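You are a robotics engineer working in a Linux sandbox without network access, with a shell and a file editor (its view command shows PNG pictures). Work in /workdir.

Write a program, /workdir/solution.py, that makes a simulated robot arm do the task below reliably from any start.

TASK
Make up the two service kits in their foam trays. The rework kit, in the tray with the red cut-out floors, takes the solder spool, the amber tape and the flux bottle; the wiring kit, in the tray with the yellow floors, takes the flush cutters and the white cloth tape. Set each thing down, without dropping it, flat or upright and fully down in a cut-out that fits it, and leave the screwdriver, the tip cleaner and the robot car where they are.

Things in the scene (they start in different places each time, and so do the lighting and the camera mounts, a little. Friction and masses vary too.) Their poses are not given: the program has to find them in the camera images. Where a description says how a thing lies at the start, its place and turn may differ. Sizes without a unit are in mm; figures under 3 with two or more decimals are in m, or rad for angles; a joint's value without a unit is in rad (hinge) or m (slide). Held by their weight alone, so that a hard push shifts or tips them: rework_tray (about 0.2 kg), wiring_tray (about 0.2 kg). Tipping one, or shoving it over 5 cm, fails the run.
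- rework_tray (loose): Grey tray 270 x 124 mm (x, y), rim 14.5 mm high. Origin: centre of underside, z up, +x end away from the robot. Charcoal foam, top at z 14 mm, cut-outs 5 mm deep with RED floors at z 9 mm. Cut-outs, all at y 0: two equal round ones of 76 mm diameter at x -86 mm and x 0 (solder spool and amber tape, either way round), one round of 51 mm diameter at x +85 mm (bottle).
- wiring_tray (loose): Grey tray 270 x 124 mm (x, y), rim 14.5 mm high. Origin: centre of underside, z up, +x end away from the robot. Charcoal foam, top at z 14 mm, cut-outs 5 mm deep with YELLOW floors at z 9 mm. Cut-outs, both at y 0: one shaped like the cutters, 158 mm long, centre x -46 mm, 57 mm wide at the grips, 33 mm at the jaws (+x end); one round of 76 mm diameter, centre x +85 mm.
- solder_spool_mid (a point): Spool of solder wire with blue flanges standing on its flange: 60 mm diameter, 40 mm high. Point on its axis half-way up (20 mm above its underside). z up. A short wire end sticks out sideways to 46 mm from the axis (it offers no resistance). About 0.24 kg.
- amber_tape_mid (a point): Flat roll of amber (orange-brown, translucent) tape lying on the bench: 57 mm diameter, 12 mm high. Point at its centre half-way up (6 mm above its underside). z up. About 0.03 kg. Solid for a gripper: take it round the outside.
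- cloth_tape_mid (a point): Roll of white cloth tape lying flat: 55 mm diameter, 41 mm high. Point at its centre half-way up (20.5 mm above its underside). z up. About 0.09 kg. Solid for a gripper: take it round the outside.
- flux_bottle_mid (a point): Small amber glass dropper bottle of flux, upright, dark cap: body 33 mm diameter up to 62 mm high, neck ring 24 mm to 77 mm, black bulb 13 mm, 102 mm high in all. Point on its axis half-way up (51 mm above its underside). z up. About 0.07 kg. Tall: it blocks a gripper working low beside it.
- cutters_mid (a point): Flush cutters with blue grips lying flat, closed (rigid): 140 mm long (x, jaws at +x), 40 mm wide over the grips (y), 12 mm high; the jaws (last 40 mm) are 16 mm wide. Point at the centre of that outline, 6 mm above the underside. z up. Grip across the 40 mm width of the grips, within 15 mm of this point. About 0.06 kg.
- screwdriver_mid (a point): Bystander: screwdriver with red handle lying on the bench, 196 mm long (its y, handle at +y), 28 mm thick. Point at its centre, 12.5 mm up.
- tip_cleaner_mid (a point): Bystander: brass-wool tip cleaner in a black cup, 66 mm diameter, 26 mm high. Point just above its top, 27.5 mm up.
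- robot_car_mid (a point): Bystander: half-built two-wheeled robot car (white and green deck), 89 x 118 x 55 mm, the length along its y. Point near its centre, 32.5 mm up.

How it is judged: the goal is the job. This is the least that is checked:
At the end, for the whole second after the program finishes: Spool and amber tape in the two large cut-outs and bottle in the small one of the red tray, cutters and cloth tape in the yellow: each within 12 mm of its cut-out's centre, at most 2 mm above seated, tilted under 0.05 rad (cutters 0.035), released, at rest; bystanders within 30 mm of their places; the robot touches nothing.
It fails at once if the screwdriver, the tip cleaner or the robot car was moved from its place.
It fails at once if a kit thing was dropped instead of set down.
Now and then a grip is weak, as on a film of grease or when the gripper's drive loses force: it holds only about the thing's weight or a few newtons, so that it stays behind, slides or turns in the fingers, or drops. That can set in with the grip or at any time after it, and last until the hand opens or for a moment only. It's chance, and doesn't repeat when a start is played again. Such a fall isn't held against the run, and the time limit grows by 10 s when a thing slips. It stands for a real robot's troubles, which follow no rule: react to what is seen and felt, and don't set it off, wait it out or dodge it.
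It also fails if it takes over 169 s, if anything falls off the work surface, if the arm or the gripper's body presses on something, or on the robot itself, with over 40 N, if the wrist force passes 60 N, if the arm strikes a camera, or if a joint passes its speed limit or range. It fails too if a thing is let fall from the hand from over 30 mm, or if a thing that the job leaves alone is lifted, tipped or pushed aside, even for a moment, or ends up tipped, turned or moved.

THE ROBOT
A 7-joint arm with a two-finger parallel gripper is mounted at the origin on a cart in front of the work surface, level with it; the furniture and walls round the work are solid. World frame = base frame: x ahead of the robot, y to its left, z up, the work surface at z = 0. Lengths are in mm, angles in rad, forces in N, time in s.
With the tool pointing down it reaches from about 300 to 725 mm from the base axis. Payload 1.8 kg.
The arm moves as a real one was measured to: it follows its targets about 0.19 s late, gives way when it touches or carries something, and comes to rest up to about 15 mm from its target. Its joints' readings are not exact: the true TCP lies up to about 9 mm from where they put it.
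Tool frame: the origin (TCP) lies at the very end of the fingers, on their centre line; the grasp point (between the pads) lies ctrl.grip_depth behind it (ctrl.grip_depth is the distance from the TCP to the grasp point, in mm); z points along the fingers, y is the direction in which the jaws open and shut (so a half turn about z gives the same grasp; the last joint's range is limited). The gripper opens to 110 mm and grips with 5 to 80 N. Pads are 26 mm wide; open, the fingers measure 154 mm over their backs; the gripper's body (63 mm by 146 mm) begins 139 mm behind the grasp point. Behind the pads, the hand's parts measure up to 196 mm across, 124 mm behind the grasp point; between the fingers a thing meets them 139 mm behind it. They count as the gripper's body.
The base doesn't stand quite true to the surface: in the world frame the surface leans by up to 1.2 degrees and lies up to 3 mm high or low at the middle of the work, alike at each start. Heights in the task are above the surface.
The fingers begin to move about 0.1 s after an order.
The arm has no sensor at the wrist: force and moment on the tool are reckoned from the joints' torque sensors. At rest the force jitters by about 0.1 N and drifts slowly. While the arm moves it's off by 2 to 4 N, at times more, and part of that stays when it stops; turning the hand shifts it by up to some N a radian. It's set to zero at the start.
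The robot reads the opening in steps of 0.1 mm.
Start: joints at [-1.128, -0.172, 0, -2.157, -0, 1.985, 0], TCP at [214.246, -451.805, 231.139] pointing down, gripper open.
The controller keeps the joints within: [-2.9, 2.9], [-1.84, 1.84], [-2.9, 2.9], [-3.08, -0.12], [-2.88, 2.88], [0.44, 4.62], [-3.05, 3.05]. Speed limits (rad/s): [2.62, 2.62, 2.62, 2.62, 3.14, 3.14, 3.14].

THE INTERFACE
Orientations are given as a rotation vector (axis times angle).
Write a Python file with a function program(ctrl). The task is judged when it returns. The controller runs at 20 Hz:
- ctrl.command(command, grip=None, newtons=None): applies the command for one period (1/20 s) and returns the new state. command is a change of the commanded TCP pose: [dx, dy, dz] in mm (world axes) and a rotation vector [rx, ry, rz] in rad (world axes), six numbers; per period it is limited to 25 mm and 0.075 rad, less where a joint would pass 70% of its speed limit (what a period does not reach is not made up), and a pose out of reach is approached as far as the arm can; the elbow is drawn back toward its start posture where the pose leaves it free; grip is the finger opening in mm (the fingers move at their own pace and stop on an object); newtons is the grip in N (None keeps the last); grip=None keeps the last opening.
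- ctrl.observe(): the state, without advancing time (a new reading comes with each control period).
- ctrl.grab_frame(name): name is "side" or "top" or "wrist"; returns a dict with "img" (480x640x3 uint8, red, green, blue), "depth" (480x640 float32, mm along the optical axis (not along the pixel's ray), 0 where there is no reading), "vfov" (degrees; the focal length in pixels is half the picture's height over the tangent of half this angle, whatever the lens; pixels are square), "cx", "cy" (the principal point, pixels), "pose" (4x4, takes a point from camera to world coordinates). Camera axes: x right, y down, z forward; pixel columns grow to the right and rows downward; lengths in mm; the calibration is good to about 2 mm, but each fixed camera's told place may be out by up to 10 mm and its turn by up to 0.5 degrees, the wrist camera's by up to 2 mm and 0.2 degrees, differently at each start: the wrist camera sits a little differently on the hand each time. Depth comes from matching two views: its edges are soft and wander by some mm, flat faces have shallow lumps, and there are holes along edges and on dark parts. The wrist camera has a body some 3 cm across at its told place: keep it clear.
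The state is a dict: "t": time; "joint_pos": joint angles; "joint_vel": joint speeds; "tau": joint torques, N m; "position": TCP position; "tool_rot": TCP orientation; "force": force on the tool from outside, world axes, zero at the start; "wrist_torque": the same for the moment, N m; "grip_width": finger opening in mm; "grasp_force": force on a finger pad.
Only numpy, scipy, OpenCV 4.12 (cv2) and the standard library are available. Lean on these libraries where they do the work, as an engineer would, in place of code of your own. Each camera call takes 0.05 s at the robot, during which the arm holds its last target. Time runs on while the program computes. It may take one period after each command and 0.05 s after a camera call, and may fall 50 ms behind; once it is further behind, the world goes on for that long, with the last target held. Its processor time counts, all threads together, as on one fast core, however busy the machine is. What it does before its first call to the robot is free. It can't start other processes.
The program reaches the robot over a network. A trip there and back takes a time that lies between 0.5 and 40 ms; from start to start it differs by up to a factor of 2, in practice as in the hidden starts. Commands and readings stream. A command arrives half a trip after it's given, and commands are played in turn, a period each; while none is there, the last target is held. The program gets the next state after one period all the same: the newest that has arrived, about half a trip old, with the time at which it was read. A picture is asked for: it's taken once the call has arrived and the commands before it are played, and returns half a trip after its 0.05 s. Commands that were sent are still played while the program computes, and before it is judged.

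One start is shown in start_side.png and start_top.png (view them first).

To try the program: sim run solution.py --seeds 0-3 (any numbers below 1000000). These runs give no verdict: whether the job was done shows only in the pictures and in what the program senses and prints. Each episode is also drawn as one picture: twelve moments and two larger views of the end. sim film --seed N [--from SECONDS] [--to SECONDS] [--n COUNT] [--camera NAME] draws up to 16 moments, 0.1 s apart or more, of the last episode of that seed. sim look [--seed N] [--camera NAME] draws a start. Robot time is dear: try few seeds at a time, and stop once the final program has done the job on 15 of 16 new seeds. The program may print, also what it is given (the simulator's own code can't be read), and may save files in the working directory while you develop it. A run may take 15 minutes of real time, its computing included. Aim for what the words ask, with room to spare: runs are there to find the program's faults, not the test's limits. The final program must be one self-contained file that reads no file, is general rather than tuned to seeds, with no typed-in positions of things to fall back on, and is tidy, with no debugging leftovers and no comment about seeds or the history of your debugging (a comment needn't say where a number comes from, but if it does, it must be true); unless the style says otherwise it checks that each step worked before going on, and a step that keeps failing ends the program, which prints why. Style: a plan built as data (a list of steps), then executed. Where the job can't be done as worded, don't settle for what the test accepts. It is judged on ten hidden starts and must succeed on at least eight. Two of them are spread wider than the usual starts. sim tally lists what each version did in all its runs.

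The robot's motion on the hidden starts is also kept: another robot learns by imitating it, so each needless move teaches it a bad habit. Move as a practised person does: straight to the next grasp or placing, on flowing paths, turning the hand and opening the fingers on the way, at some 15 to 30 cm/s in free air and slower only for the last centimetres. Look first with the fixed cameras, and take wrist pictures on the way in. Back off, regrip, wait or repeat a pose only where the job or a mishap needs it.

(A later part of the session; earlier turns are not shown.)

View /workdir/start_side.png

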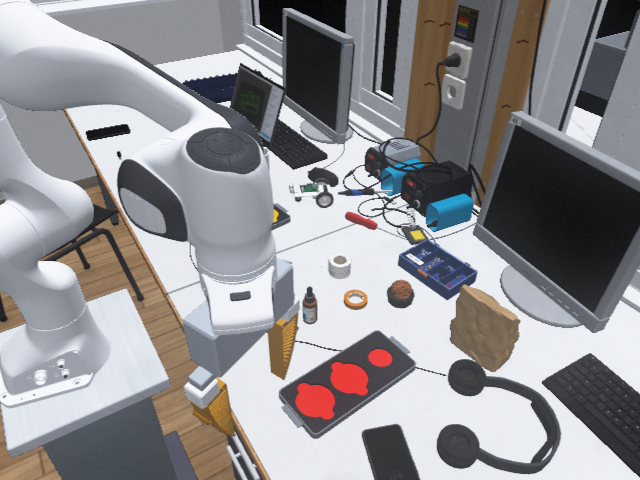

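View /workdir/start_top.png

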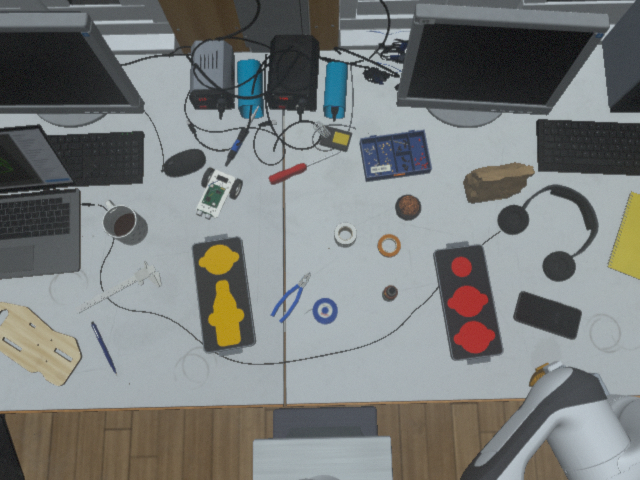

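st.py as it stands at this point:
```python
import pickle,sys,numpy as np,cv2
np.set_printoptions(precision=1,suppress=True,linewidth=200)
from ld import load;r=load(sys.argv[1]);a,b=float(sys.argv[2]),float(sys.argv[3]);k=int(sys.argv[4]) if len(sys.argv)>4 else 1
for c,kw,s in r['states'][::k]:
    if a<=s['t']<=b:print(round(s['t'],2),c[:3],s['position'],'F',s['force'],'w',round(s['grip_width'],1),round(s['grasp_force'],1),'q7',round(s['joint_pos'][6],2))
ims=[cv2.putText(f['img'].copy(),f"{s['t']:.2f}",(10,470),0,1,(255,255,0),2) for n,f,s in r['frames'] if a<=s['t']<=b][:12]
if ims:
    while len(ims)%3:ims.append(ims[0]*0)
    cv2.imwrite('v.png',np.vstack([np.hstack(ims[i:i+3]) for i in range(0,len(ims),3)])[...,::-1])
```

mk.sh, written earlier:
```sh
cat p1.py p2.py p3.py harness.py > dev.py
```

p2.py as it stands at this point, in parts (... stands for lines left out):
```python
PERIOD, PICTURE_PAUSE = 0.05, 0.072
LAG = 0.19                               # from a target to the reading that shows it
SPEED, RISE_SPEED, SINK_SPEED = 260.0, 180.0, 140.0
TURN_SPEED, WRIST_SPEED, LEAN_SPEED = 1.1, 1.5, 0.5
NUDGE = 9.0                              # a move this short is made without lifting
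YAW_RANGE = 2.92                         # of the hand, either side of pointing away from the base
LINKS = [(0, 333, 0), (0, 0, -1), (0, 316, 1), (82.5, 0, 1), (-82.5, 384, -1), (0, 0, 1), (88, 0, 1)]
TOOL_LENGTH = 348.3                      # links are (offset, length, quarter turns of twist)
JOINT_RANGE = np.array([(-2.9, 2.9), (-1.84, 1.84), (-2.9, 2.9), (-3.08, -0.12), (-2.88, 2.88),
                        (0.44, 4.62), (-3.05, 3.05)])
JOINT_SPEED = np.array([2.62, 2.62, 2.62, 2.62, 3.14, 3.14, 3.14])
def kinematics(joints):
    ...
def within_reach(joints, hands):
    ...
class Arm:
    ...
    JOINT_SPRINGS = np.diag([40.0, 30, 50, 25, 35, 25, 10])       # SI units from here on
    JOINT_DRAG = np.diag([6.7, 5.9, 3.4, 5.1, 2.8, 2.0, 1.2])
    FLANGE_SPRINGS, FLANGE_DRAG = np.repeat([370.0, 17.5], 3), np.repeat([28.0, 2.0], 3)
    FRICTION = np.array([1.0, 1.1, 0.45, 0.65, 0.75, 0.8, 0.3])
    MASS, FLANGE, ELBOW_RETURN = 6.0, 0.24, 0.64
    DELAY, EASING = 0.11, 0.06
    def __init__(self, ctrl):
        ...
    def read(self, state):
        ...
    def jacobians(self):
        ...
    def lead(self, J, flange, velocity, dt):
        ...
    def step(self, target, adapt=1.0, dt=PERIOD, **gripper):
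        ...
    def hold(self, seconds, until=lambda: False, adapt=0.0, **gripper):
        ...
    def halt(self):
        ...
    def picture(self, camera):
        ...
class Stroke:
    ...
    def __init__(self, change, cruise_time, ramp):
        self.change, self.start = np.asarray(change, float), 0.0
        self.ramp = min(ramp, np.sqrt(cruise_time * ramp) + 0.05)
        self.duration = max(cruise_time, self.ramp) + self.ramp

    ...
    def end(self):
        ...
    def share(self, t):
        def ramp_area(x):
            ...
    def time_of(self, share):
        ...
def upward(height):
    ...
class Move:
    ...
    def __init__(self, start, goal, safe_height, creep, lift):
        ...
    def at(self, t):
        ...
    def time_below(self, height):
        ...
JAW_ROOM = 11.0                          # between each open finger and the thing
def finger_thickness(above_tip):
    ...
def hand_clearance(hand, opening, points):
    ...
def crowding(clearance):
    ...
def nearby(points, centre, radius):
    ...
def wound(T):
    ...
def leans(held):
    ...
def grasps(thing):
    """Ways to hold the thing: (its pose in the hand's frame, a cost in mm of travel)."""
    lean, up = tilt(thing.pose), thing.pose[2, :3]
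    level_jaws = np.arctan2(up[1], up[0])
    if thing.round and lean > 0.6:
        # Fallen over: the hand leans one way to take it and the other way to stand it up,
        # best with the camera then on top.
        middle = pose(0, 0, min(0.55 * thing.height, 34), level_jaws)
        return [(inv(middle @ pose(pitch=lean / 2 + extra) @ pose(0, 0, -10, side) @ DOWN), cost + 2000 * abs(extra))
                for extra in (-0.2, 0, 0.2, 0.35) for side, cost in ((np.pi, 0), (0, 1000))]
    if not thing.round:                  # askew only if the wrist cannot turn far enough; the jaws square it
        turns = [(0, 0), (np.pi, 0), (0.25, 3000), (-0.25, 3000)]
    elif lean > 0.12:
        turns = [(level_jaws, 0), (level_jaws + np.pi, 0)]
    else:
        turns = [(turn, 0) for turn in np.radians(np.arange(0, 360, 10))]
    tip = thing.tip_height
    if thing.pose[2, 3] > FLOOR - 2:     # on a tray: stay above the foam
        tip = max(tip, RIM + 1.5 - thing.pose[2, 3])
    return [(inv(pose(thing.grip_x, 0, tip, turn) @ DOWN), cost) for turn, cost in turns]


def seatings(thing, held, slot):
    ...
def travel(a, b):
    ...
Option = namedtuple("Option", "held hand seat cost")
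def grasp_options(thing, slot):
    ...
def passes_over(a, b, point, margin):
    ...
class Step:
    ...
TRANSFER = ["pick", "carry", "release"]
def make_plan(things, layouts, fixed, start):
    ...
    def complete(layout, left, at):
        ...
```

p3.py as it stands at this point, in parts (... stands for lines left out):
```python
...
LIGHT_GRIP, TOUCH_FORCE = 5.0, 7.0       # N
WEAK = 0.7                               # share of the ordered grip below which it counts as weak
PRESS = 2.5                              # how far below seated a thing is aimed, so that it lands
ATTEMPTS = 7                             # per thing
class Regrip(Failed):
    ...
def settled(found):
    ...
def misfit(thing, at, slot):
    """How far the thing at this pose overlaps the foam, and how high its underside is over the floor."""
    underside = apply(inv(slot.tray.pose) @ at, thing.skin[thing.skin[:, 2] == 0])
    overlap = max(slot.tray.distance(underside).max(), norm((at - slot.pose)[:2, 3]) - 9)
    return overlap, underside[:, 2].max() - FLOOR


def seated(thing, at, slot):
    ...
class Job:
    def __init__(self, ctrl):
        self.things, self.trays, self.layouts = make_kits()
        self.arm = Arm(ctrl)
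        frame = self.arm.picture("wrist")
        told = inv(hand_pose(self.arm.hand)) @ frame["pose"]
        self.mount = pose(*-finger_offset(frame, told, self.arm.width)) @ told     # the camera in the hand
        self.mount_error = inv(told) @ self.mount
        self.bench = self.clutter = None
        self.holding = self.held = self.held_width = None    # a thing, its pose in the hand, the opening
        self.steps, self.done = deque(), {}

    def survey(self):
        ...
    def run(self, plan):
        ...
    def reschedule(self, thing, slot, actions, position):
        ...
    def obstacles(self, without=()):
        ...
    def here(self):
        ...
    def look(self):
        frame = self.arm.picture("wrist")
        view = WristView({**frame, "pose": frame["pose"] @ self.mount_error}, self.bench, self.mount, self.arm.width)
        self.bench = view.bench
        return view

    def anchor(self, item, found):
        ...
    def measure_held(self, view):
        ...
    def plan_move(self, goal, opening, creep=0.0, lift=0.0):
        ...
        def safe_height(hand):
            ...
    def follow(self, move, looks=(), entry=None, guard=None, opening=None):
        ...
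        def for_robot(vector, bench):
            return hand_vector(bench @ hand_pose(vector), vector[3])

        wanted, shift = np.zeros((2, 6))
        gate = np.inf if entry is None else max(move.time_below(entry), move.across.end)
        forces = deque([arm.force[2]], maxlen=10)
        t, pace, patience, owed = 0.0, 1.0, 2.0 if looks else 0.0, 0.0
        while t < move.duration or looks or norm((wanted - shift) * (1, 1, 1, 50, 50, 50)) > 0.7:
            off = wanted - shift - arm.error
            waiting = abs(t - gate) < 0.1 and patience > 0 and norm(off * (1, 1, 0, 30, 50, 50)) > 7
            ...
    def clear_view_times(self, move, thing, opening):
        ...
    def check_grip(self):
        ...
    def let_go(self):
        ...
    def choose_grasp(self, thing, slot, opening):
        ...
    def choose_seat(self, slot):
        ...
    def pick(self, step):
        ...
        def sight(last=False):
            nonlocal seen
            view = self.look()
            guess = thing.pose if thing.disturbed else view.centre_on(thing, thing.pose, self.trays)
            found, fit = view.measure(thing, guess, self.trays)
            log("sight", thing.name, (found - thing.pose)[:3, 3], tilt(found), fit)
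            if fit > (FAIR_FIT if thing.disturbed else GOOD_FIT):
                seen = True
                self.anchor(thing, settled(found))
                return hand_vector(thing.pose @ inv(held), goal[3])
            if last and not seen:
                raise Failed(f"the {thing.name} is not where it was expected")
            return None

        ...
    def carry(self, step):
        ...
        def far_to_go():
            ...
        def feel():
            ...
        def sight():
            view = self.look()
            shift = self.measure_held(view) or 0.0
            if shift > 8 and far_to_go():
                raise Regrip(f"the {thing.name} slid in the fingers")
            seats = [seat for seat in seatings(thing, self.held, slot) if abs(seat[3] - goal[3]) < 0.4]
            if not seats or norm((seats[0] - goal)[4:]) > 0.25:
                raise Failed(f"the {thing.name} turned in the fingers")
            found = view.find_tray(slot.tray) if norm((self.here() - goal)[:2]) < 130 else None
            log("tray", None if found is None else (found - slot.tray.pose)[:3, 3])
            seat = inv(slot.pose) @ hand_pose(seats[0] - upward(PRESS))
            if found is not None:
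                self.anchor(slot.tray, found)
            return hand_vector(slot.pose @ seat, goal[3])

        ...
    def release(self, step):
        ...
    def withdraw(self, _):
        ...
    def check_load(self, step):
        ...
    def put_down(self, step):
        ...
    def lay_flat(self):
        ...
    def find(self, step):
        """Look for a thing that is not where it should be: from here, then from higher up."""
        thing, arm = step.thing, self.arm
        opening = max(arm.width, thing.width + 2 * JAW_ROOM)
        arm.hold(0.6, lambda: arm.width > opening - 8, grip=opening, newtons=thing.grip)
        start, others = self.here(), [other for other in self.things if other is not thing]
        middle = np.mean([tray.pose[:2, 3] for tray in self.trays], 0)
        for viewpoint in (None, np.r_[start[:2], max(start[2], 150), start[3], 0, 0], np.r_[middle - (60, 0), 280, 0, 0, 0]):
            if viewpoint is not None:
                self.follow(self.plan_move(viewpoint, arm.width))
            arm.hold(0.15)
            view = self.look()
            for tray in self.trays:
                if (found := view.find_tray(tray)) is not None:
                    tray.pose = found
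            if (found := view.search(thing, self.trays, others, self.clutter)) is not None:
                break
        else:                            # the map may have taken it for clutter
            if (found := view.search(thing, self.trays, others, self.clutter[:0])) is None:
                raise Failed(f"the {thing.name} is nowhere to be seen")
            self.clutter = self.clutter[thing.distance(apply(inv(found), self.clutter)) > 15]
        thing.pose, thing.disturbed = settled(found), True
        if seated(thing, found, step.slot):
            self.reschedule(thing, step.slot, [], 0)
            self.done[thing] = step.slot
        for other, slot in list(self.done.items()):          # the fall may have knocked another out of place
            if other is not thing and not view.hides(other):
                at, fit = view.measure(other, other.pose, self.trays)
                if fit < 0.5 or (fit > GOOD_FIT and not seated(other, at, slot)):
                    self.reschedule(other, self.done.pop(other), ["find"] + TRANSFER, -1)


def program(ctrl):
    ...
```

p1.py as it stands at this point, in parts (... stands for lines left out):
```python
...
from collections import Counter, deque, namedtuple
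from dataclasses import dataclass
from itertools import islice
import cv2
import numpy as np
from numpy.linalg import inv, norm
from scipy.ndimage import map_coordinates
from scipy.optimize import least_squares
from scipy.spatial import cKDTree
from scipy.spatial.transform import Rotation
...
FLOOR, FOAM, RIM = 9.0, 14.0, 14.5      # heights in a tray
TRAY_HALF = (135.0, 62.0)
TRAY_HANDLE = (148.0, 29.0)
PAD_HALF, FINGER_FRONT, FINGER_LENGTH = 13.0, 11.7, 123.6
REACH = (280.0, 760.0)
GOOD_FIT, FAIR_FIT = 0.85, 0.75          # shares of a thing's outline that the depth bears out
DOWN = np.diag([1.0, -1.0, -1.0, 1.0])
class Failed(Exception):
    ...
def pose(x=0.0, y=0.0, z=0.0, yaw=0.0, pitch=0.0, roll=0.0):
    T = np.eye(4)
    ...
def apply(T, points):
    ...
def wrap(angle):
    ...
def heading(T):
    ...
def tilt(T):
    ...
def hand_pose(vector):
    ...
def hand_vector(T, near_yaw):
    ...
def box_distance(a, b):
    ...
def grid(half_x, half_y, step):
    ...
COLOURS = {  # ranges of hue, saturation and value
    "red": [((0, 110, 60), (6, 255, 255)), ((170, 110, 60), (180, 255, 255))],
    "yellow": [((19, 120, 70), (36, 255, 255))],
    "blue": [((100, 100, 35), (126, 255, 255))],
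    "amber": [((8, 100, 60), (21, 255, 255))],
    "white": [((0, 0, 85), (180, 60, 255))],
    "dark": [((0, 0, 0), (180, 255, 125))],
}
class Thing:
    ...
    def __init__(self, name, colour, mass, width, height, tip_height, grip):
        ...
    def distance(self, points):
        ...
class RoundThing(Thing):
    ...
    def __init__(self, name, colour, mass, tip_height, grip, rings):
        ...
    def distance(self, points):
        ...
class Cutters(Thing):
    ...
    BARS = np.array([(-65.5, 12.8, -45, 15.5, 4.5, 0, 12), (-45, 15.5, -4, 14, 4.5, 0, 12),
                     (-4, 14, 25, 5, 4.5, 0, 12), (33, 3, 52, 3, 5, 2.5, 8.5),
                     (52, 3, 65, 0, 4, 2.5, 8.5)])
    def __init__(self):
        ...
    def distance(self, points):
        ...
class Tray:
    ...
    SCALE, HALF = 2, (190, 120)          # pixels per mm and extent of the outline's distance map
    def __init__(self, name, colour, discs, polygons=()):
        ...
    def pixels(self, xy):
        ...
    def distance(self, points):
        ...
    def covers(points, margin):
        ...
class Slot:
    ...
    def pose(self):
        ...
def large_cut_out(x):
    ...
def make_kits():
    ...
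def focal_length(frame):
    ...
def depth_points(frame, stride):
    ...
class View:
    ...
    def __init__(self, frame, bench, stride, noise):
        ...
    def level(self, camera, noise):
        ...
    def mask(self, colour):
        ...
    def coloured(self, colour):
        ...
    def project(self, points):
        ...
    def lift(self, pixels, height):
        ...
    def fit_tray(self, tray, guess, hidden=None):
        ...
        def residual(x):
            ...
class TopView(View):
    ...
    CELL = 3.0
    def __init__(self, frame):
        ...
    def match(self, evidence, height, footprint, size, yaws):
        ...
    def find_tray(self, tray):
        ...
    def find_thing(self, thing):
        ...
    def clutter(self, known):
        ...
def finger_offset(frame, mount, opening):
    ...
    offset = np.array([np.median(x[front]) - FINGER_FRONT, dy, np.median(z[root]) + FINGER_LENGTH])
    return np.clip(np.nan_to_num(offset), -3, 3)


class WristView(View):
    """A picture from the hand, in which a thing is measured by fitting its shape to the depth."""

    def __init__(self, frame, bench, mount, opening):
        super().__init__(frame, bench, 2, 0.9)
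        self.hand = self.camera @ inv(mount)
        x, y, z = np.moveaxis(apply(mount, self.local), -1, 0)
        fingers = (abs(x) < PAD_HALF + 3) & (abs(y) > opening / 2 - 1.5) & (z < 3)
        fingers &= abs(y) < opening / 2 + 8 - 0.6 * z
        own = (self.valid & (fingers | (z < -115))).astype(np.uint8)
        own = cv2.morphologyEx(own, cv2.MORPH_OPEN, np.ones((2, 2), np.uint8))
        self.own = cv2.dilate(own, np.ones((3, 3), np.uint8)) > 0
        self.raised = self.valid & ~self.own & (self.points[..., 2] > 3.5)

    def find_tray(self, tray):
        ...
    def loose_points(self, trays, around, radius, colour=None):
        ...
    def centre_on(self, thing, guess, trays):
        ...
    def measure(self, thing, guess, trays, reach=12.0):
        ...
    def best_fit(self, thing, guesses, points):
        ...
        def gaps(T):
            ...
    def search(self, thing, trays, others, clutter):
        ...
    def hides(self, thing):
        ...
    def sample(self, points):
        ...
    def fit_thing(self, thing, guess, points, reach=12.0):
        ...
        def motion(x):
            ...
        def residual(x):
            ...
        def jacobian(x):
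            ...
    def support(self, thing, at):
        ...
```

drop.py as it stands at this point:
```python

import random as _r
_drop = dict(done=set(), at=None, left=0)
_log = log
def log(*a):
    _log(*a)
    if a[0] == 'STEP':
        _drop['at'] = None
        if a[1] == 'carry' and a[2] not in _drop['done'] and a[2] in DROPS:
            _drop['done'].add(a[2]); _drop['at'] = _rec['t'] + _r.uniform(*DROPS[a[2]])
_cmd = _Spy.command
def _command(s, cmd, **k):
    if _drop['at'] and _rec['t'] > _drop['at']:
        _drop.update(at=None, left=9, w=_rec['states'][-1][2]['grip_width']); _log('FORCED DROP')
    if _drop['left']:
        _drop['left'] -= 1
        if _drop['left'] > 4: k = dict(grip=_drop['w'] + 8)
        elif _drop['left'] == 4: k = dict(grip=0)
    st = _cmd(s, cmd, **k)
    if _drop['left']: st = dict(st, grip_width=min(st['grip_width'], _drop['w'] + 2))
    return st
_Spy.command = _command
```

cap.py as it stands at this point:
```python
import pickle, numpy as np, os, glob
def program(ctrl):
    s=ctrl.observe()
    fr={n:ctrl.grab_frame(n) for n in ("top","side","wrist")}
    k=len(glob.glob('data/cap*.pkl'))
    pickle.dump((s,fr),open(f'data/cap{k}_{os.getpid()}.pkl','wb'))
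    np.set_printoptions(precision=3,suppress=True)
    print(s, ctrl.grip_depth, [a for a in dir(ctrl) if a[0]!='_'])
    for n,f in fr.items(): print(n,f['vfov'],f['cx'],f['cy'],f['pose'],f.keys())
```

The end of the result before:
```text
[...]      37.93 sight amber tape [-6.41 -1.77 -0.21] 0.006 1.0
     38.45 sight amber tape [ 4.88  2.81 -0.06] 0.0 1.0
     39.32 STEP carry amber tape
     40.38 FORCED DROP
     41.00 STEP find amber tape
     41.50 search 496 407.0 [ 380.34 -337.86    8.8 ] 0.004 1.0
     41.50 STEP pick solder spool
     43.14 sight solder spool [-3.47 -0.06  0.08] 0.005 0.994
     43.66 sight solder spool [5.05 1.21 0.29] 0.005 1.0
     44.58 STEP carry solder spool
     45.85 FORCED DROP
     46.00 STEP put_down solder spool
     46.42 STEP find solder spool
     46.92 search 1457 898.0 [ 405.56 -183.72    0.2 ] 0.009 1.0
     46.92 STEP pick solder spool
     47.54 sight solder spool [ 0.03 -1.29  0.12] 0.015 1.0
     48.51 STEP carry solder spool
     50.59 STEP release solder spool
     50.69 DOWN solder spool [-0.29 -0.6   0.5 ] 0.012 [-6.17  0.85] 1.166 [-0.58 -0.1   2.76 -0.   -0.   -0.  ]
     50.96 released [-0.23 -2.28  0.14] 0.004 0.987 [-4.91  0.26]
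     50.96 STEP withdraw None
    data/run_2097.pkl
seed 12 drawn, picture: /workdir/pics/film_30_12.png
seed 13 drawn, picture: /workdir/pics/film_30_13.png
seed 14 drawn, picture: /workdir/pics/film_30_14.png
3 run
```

```bash
cd /workdir; sim film --seed 13 --from 15 --to 33 --n 16; python3 st.py 2098 16 33 1000
```

View /workdir/v.png

View /workdir/pics/film_30_14.png

```text
picture: /workdir/pics/part_0_13.png
```

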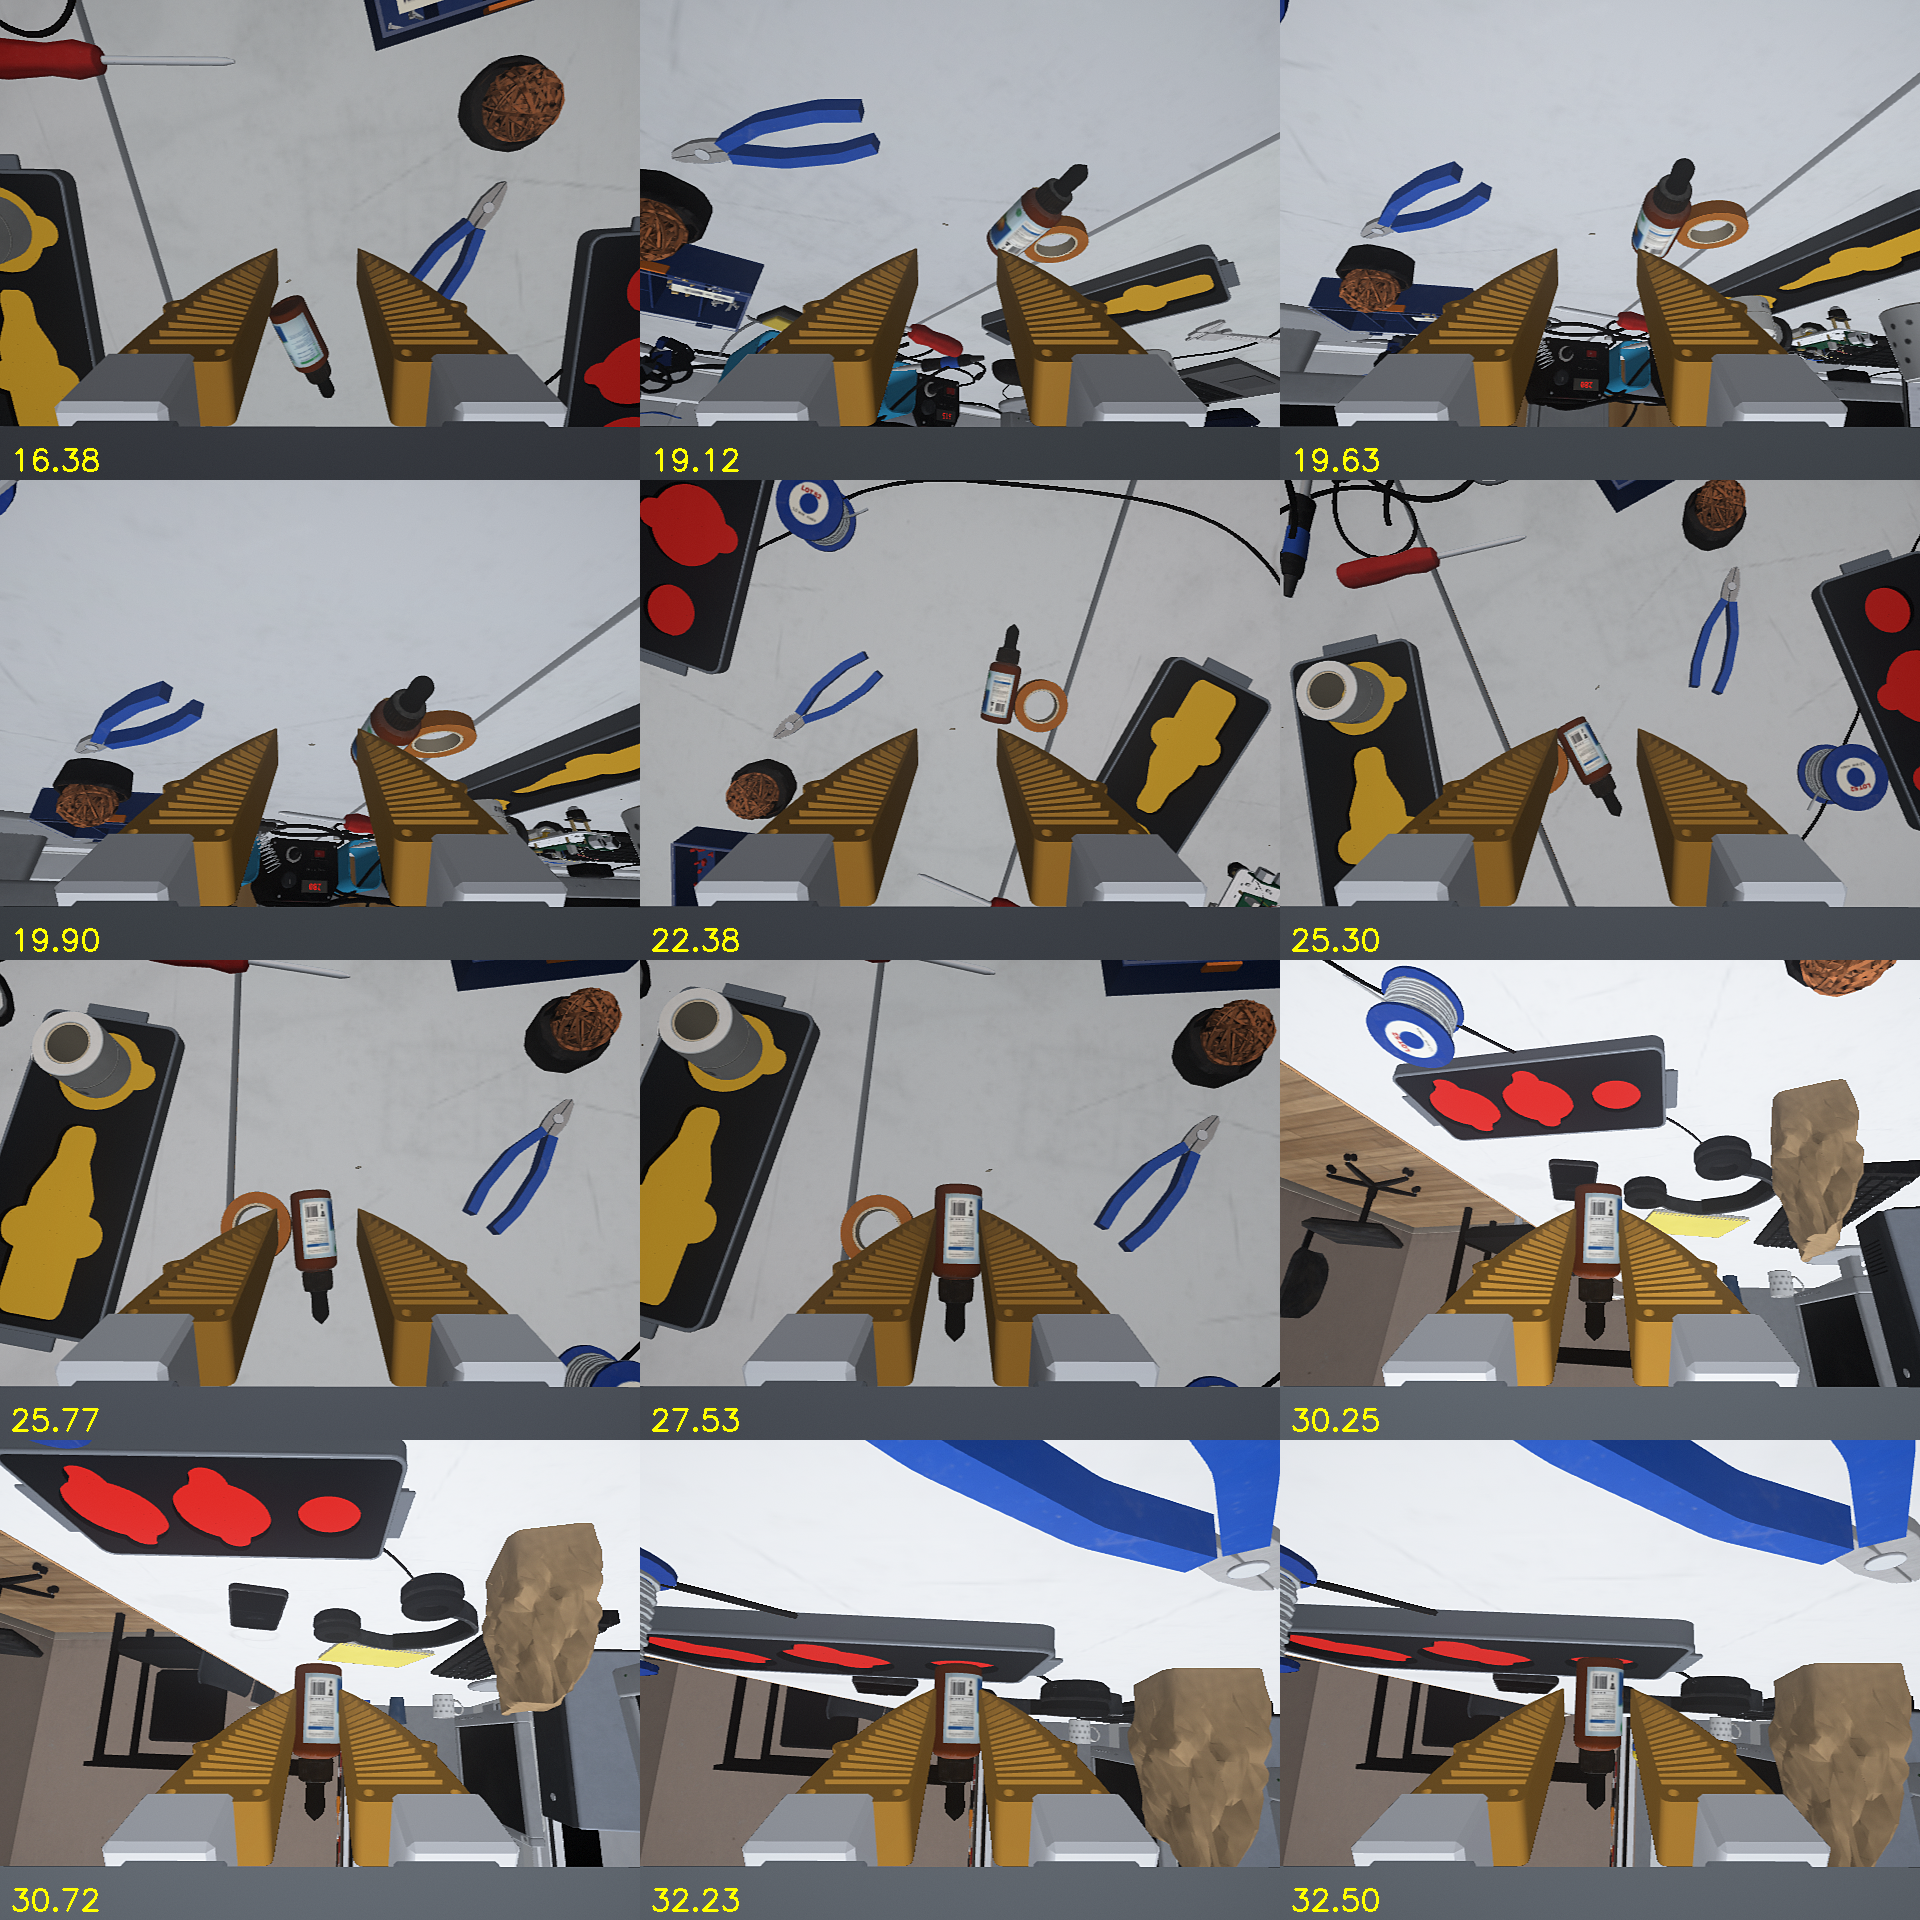

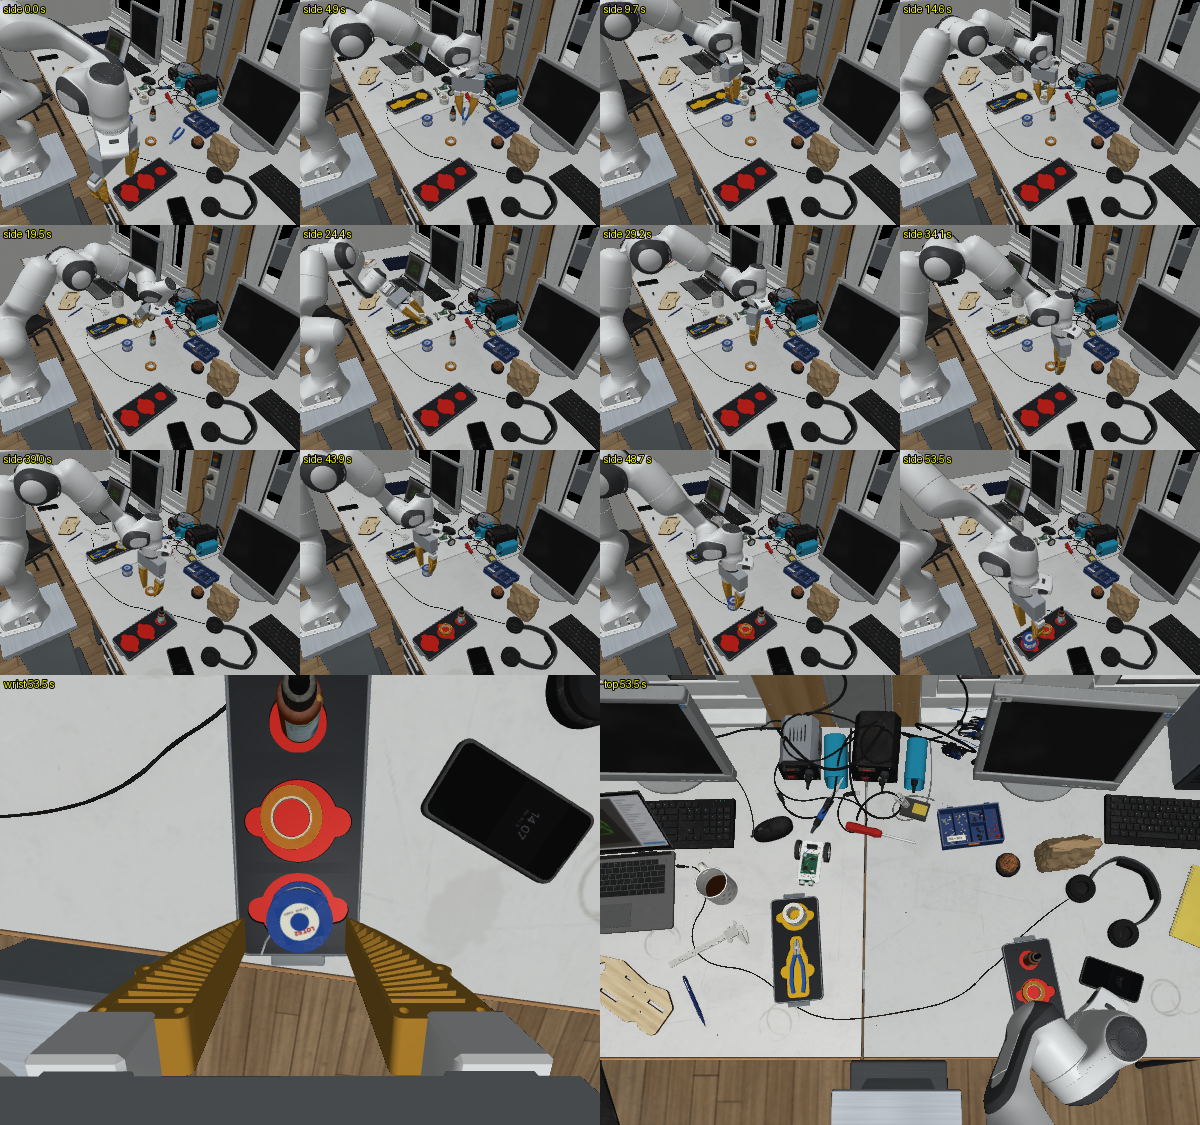

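```bash
cd /workdir; python3 - <<'E'
def rep(a,b):
    global s
    assert a in s,a
    s=s.replace(a,b)
s=open('p2.py').read()
rep("np.sqrt(cruise_time * ramp)","np.sqrt(abs(cruise_time) * ramp)")
rep('''        middle = pose(0, 0, min(0.55 * thing.height, 34), level_jaws)
        return [(inv(middle @ pose(pitch=lean / 2 + extra) @ pose(0, 0, -10, side) @ DOWN), cost + 2000 * abs(extra))
                for extra in (-0.2, 0, 0.2, 0.35) for side, cost in ((np.pi, 0), (0, 1000))]
''','''        middle = pose(0, 0, min(0.55 * thing.height, 34), level_jaws)
        ways = [(0, np.pi, 0), (0.2, np.pi, 300), (0.35, np.pi, 800), (0, 0, 2000), (-0.2, 0, 2000)]
        return [(inv(middle @ pose(pitch=lean / 2 + extra) @ pose(0, 0, -10, side) @ DOWN), cost)
                for extra, side, cost in ways]
''')
open('p2.py','w').write(s)
s=open('p3.py').read()
rep('''    underside = apply(inv(slot.tray.pose) @ at, thing.skin[thing.skin[:, 2] == 0])
    overlap = max(slot.tray.distance(underside).max(), norm((at - slot.pose)[:2, 3]) - 9)
    return overlap, underside[:, 2].max() - FLOOR''','''    underside = apply(inv(slot.tray.pose) @ at, thing.skin[thing.skin[:, 2] < 7] * (1, 1, 0))
    overlap = max(slot.tray.distance(underside).max(), norm((at - slot.pose)[:2, 3]) - 9)
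    return overlap, underside[:, 2].max() - FLOOR''')
rep('''        frame = self.arm.picture("wrist")
        view = WristView({**frame, "pose": frame["pose"] @ self.mount_error}, self.bench, self.mount, self.arm.width)
''','''        before, frame = self.arm.width, self.arm.picture("wrist")
        view = WristView({**frame, "pose": frame["pose"] @ self.mount_error}, self.bench, self.mount,
                         *sorted((before, self.arm.width)))
''')
rep("(1, 1, 0, 30, 50, 50)) > 7","(1, 1, 0, 30, 50, 50)) > 9")
rep('''            seats = [seat for seat in seatings(thing, self.held, slot) if abs(seat[3] - goal[3]) < 0.4]
            if not seats or norm((seats[0] - goal)[4:]) > 0.25:''','''            seats = sorted(seatings(thing, self.held, slot), key=lambda seat: abs(seat[3] - goal[3]))
            if not seats or norm((seats[0] - goal)[3:]) > 0.3:''')
rep('''            log("sight", thing.name''','''            if fit < FAIR_FIT and last and thing.disturbed:
                seen = False             # it has moved on since
            log("sight", thing.name''')
rep('''        thing.pose, thing.disturbed = settled(found), True
        if seated(thing, found, step.slot):''','''        for _ in range(8 if tilt(found) > 0.06 else 0):      # it may still be rolling or rocking
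            arm.hold(0.25)
            view, before = self.look(), found
            again = view.search(thing, self.trays, others, self.clutter)
            found = before if again is None else again
            if norm((found - before)[:3, 2:] * (40, 1)) < 2.5:
                break
        thing.pose, thing.disturbed = settled(found), True
        if seated(thing, found, step.slot):''')
open('p3.py','w').write(s)
s=open('p1.py').read()
rep("def __init__(self, frame, bench, mount, opening):","def __init__(self, frame, bench, mount, least_opening, most_opening):")
rep("(abs(y) > opening / 2 - 1.5)","(abs(y) > least_opening / 2 - 1.5)");rep("abs(y) < opening / 2 + 8 - 0.6 * z","abs(y) < most_opening / 2 + 8 - 0.6 * z")
open('p1.py','w').write(s)
s=open('drop.py').read()
rep("if _drop['left'] > 4: k = dict(grip=_drop['w'] + 8)","if _drop['left'] > 4: k = dict(grip=_drop['w'] + GAP[_drop['name']])")
rep("_drop['done'].add(a[2]);","_drop['done'].add(a[2]); _drop['name'] = a[2];")
rep("min(st['grip_width'], _drop['w'] + 2))","min(st['grip_width'], _drop['w'] + 2), **(dict(grasp_force=40) if HIDE else {}))")
open('drop.py','w').write(s)
E
cat > feas.py <<'E'
import pickle,glob,time
_rec={};log=lambda *a:None
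exec(open('p1.py').read()+open('p2.py').read()+open('p3.py').read())
class C:
    def __init__(s,a,b):s.s=a;s.f=b
    def observe(s):return s.s
    def grab_frame(s,n):return s.f[n]
rng=np.random.default_rng(0);out=[]
for fn in sorted(glob.glob('data/cap*.pkl'))[:8]:
    s,fr=pickle.load(open(fn,'rb'));j=Job(C(s,fr));plan=j.survey()
    for p in plan:
        if p.action=='pick' and p.thing.height>20:
            for k in range(3):
                th=p.thing;old=th.pose;x,y=rng.uniform(380,650),rng.uniform(-200,200);a=rng.uniform(-3.14,3.14)
                th.pose=pose(x,y,th.width/2,a,np.pi/2);j.arm.target=np.r_[x,y,100,0,0,0];q=j.arm.joints=np.array([0,0,0,-2.2,0,2.2,0.])
                t=time.process_time()
                try:o=j.choose_grasp(th,p.slot,th.width+22);out.append((round(o.hand[4],1),round(o.seat[4],1)))
                except Failed:print('no',th.name,round(x),round(y),round(wrap(a-np.arctan2(y,x)),2));out.append(None)
                th.pose=old
print(Counter(out),time.process_time()-t)
E
OMP_NUM_THREADS=1 python3 feas.py
sh mk.sh; (cat dev.py; echo "DROPS={n:(.5,1.6) for n in ('flux bottle','cloth tape','solder spool','cutters','amber tape')};HIDE=True;GAP={'flux bottle':4,'cloth tape':4.2,'solder spool':3.5,'cutters':3.2,'amber tape':3.3}"; cat drop.py) > devdrop.py; sim run devdrop.py --seeds 15-17 > o.txt; grep -vE '  ?[0-9.]+ (tray|at grasp|gripped|wait|sight|held \[ ?-?0[^]]* -?0[.0-9 ]*\])|printed' o.txt
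```

```text
no solder spool 546 -47 -3.08
no cloth tape 445 151 -3.1
no solder spool 495 48 3.01
no flux bottle 388 88 3.02
no cloth tape 398 137 -3.05
no cloth tape 473 -28 2.99
no cloth tape 639 -52 0.41
no flux bottle 490 164 3.09
no flux bottle 383 -54 -2.51
Counter({(np.float64(0.8), np.float64(-0.8)): 38, (np.float64(0.6), np.float64(-1.0)): 14, None: 9, (np.float64(0.4), np.float64(-1.1)): 8, (np.float64(-0.8), np.float64(0.8)): 2, (np.float64(-1.0), np.float64(0.6)): 1}) 0.06645603599999994
seed 15: ran (42.51 s, 1.17 s of it while the program computed)
  peaks (forces smoothed over 0.04 s; joint_speed as a share of its limit): {'wrist_N': 10.39, 'joint_speed': 0.49}
    5.1 s: the cloth tape slipped out of the fingers; trying again.
    18.8 s: the solder spool slipped out of the fingers; trying again.
    30.1 s: the amber tape slipped out of the fingers; trying again.
    34.7 s: the cutters slipped out of the fingers; trying again.
    Both kits are made up.
      0.00 STEP pick cloth tape
      3.57 STEP carry cloth tape
      4.47 FORCED DROP
      5.09 STEP find cloth tape
      5.59 search 1117 919.0 [ 492.28 -337.82   29.33] 1.435 0.548
      5.59 search 65 44.0 [ 456.5  -237.49   90.96] 1.571 0.0
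      5.59 search 159 28.0 [ 488.45 -445.86    7.03] 1.126 0.496
      6.91 search 585 463.0 [ 466.47 -347.59    8.03] 0.011 1.0
      6.91 STEP pick flux bottle
     10.21 STEP carry flux bottle
     11.38 FORCED DROP
     11.88 held [ 4.57  4.96 38.54] [ 0.06 -0.09] 1.0
     13.65 STEP release flux bottle
     13.75 DOWN flux bottle [-0.1   1.15 -0.48] 0.014 [-6.62 -0.23] 0.705 [ 0.01  0.98  2.3  -0.   -0.    0.  ]
     14.03 released [ 0.13  2.15 -1.03] 0.01 0.995 [-5.69 -0.86]
     14.03 STEP pick solder spool
     17.10 STEP carry solder spool
     18.18 FORCED DROP
     18.82 STEP find solder spool
     19.37 search 805 527.0 [570.82  68.06 -29.11] 0.062 0.362
     19.37 search 690 445.0 [445.3  168.66  17.08] 1.625 0.71
     19.37 search 266 178.0 [316.65 490.4   -9.  ] 1.835 0.39
     19.37 search 157 157.0 [544.55  95.15 -15.85] 1.385 0.296
     20.72 search 692 415.0 [441.25 182.7    0.13] 0.021 0.953
     20.72 STEP pick solder spool
     23.21 STEP carry solder spool
     23.81 held [-2.3  -0.18  0.46] [0.01 0.01] 1.0
     25.51 STEP release solder spool
     25.61 DOWN solder spool [ 0.53  1.22 -0.04] 0.002 [-5.95  0.02] 1.865 [ 0.66  2.02  2.39  0.   -0.    0.  ]
     25.89 released [ 0.69  0.57 -0.04] 0.007 1.0 [-6.05  0.17]
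     25.89 STEP pick amber tape
     28.39 STEP carry amber tape
     29.51 FORCED DROP
     30.06 STEP find amber tape
     30.61 search 644 533.0 [513.02 294.39   8.73] 0.002 1.0
     30.61 STEP pick cutters
     33.12 STEP carry cutters
     33.73 held [-2.3 -0.   1.5] [-0. -0.] 0.944
     34.15 FORCED DROP
     34.70 STEP find cutters
     35.20 search 710 384.0 [ 448.39 -102.34   -0.7 ] 0.013 0.969
     35.20 STEP pick cutters
     36.83 STEP carry cutters
     37.43 held [-1.67 -0.29  1.13] [-0. -0.] 0.889
     39.21 STEP release cutters
     39.31 held [-2.59  0.86  0.97] [0.   0.02] 0.971
     39.31 DOWN cutters [-3.26 -0.71 -0.15] 0.016 [-5.66  0.18] 3.261 [-0.56  0.2   2.69 -0.   -0.    0.  ]
     39.58 released [-3.11 -1.62 -0.61] 0.009 1.0 [-5.1  -0.01]
     39.58 STEP find cloth tape
     40.01 search 1666 1322.0 [ 471.71 -351.68    8.17] 0.05 0.964
     40.01 STEP withdraw None
    data/run_2210.pkl
seed 16: ran (48.56 s, 1.07 s of it while the program computed)
  peaks (forces smoothed over 0.04 s; joint_speed as a share of its limit): {'wrist_N': 9.68, 'joint_speed': 0.54}
    6.4 s: the solder spool slipped out of the fingers; trying again.
    15.4 s: the cutters slipped out of the fingers; trying again.
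    29.4 s: the flux bottle slipped out of the fingers; trying again.
    Both kits are made up.
      0.00 STEP pick solder spool
      4.50 STEP carry solder spool
      5.82 FORCED DROP
      6.37 STEP find solder spool
      6.87 search 1318 821.0 [ 473.96 -216.36    0.2 ] 0.007 0.993
      6.87 STEP pick solder spool
      8.83 STEP carry solder spool
     10.87 STEP release solder spool
     10.97 DOWN solder spool [ 2.07 -0.31  0.36] 0.03 [-4.84  1.29] 2.204 [ 1.12  0.14  0.38 -0.   -0.   -0.  ]
     11.23 released [ 0.88 -0.67  0.09] 0.005 1.0 [-5.73  0.25]
     11.23 STEP pick cutters
     13.73 STEP carry cutters
     14.33 held [-1.51  0.45  0.92] [-0.   -0.01] 0.925
     14.85 FORCED DROP
     15.40 STEP find cutters
     15.90 search 663 407.0 [467.54 122.25  -0.74] 0.006 0.991
     15.90 STEP pick cutters
     18.05 STEP carry cutters
     18.65 held [-2.68  0.08  1.02] [-0.   -0.01] 0.892
     19.78 held [-1.25 -2.07  0.02] [ 0.   -0.01] 0.865
     20.50 STEP release cutters
     20.60 held [ 1.74  0.79 -0.15] [0.   0.01] 0.991
     20.60 DOWN cutters [ 2.17 -0.58 -0.14] 0.013 [-6.76  0.18] 2.88 [ 0.3   0.44  1.8   0.   -0.    0.  ]
     20.87 released [ 1.65 -0.62 -0.44] 0.008 0.992 [-7.24  0.09]
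     20.87 STEP pick cloth tape
     23.18 STEP carry cloth tape
     23.77 held [-1.22  0.25  1.27] [ 0. -0.] 1.0
     24.41 FORCED DROP
     24.82 STEP release cloth tape
     24.93 DOWN cloth tape [ 2.2  -1.22  1.23] 0.017 [-6.48  1.72] -1.664 [ 3.07  0.23  2.46  0.   -0.    0.  ]
     25.19 released [ 1.28  3.46 -0.93] 0.006 1.0 [-5.31 -0.77]
     25.19 STEP pick flux bottle
     28.18 STEP carry flux bottle
     28.89 FORCED DROP
     29.44 STEP find flux bottle
     29.89 search 992 556.0 [531.83 -33.93  15.93] 1.571 0.985
     30.27 search 982 567.0 [534.69 -24.84  14.25] 1.516 0.913
     30.63 search 968 558.0 [531.88 -35.47  16.  ] 1.571 0.995
     30.95 search 1054 581.0 [ 509.08 -105.69   40.56] 1.488 0.252
     30.95 search 61 48.0 [344.72 218.69 -25.96] 1.02 0.562
     30.95 STEP pick flux bottle
     34.48 STEP carry flux bottle
     39.37 STEP release flux bottle
     39.47 DOWN flux bottle [-0.02 -1.83  1.35] 0.007 [-5.82  1.46] -0.645 [-0.31 -1.03  2.67  0.   -0.    0.  ]
     39.73 released [-0.11 -0.79 -1.15] 0.009 1.0 [-6.86 -1.  ]
     39.73 STEP pick amber tape
     43.13 STEP carry amber tape
     44.15 FORCED DROP
     45.68 STEP release amber tape
     45.78 DOWN amber tape [ 0.74  0.88 -0.07] 0.006 [-7.76  0.1 ] 1.269 [ 0.49  0.44  1.54 -0.    0.   -0.  ]
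     46.05 released [ 0.9  0.9 -0.1] 0.002 1.0 [-7.65 -0.04]
     46.05 STEP withdraw None
    data/run_2213.pkl
seed 17: ran (48.47 s, 0.86 s of it while the program computed)
  peaks (forces smoothed over 0.04 s; joint_speed as a share of its limit): {'wrist_N': 15.94, 'joint_speed': 0.56}
    5.6 s: the cutters slipped out of the fingers; trying again.
    27.7 s: the solder spool slipped out of the fingers; trying again.
    41.4 s: the amber tape slipped out of the fingers; trying again.
    Both kits are made up.
      0.00 STEP pick cutters
      4.36 STEP carry cutters
      4.96 held [-2.19 -0.26  0.95] [-0.01 -0.  ] 0.919
      4.96 FORCED DROP
      5.58 STEP find cutters
      6.08 search 754 566.0 [469.03 -58.75  10.01] 0.079 0.425
      7.16 search 614 392.0 [427.48 -78.62   8.15] 0.074 0.627
      9.39 search 337 200.0 [435.49 -78.19  -1.39] 0.01 0.992
      9.39 STEP pick cutters
     12.38 STEP carry cutters
     15.59 held [ 1.13  0.04 -0.01] [0. 0.] 0.933
     16.68 STEP release cutters
     16.77 DOWN cutters [-1.98  0.19 -0.5 ] 0.006 [-7.02 -0.22] 0.723 [-0.88 -0.33  1.17  0.   -0.   -0.  ]
     17.04 released [-1.72 -0.09 -0.56] 0.007 1.0 [-7.28 -0.17]
     17.04 STEP pick cloth tape
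     19.77 STEP carry cloth tape
     20.37 held [-0.96  1.09  1.47] [ 0.   -0.02] 0.991
     21.37 FORCED DROP
     21.92 STEP release cloth tape
     22.02 held [-1.6   0.2   4.84] [ 0.01 -0.  ] 1.0
     22.02 DOWN cloth tape [ 3.68 -1.19 -0.98] 0.007 [-5.14 -0.78] 5.454 [ 2.12 -1.03  6.03  0.    0.   -0.  ]
     22.28 released [ 3.72 -0.66 -0.95] 0.008 0.983 [-5.23 -0.73]
     22.28 STEP pick solder spool
     25.58 STEP carry solder spool
     26.18 held [-2.04  4.06  0.27] [-0.01 -0.01] 1.0
     27.16 FORCED DROP
     27.71 STEP find solder spool
     28.21 search 1106 686.0 [384.58 210.73   8.91] 0.011 1.0
     28.21 STEP pick solder spool
     30.49 STEP carry solder spool
     31.81 STEP release solder spool
     31.91 held [-1.25 -0.27 -0.02] [-0.01 -0.  ] 1.0
     31.91 DOWN solder spool [0.14 1.26 0.14] 0.011 [-5.75  0.48] 1.793 [ 1.54  0.97  0.38 -0.   -0.    0.  ]
     32.17 released [ 1.43  1.08 -0.18] 0.009 1.0 [-5.04  0.1 ]
     32.17 STEP pick flux bottle
     34.88 STEP carry flux bottle
     35.48 held [-1.57 -0.07  3.03] [0.01 0.  ] 1.0
     36.40 FORCED DROP
     36.65 STEP release flux bottle
     36.75 DOWN flux bottle [ 1.1   1.55 -0.97] 0.018 [-5.86 -0.65] 1.371 [ 1.07  1.95  3.81  0.   -0.    0.  ]
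     37.02 released [ 0.87  2.1  -1.6 ] 0.014 1.0 [-5.48 -1.37]
     37.02 STEP pick amber tape
     40.07 STEP carry amber tape
     40.83 FORCED DROP
     41.38 STEP find amber tape
     41.88 search 628 464.0 [469.13  37.53  -0.22] 0.002 1.0
     41.88 STEP pick amber tape
     43.37 STEP carry amber tape
     45.61 STEP release amber tape
     45.71 DOWN amber tape [ 0.47  2.05 -0.17] 0.008 [-6.89  0.05] 0.335 [ 0.93  1.71  1.84  0.   -0.   -0.  ]
     45.98 released [ 0.42  3.09 -0.19] 0.005 1.0 [-5.88 -0.04]
     45.98 STEP withdraw None
    data/run_2211.pkl
seed 15 drawn, picture: /workdir/pics/film_33_15.png
seed 16 drawn, picture: /workdir/pics/film_33_16.png
seed 17 drawn, picture: /workdir/pics/film_33_17.png
3 run
```

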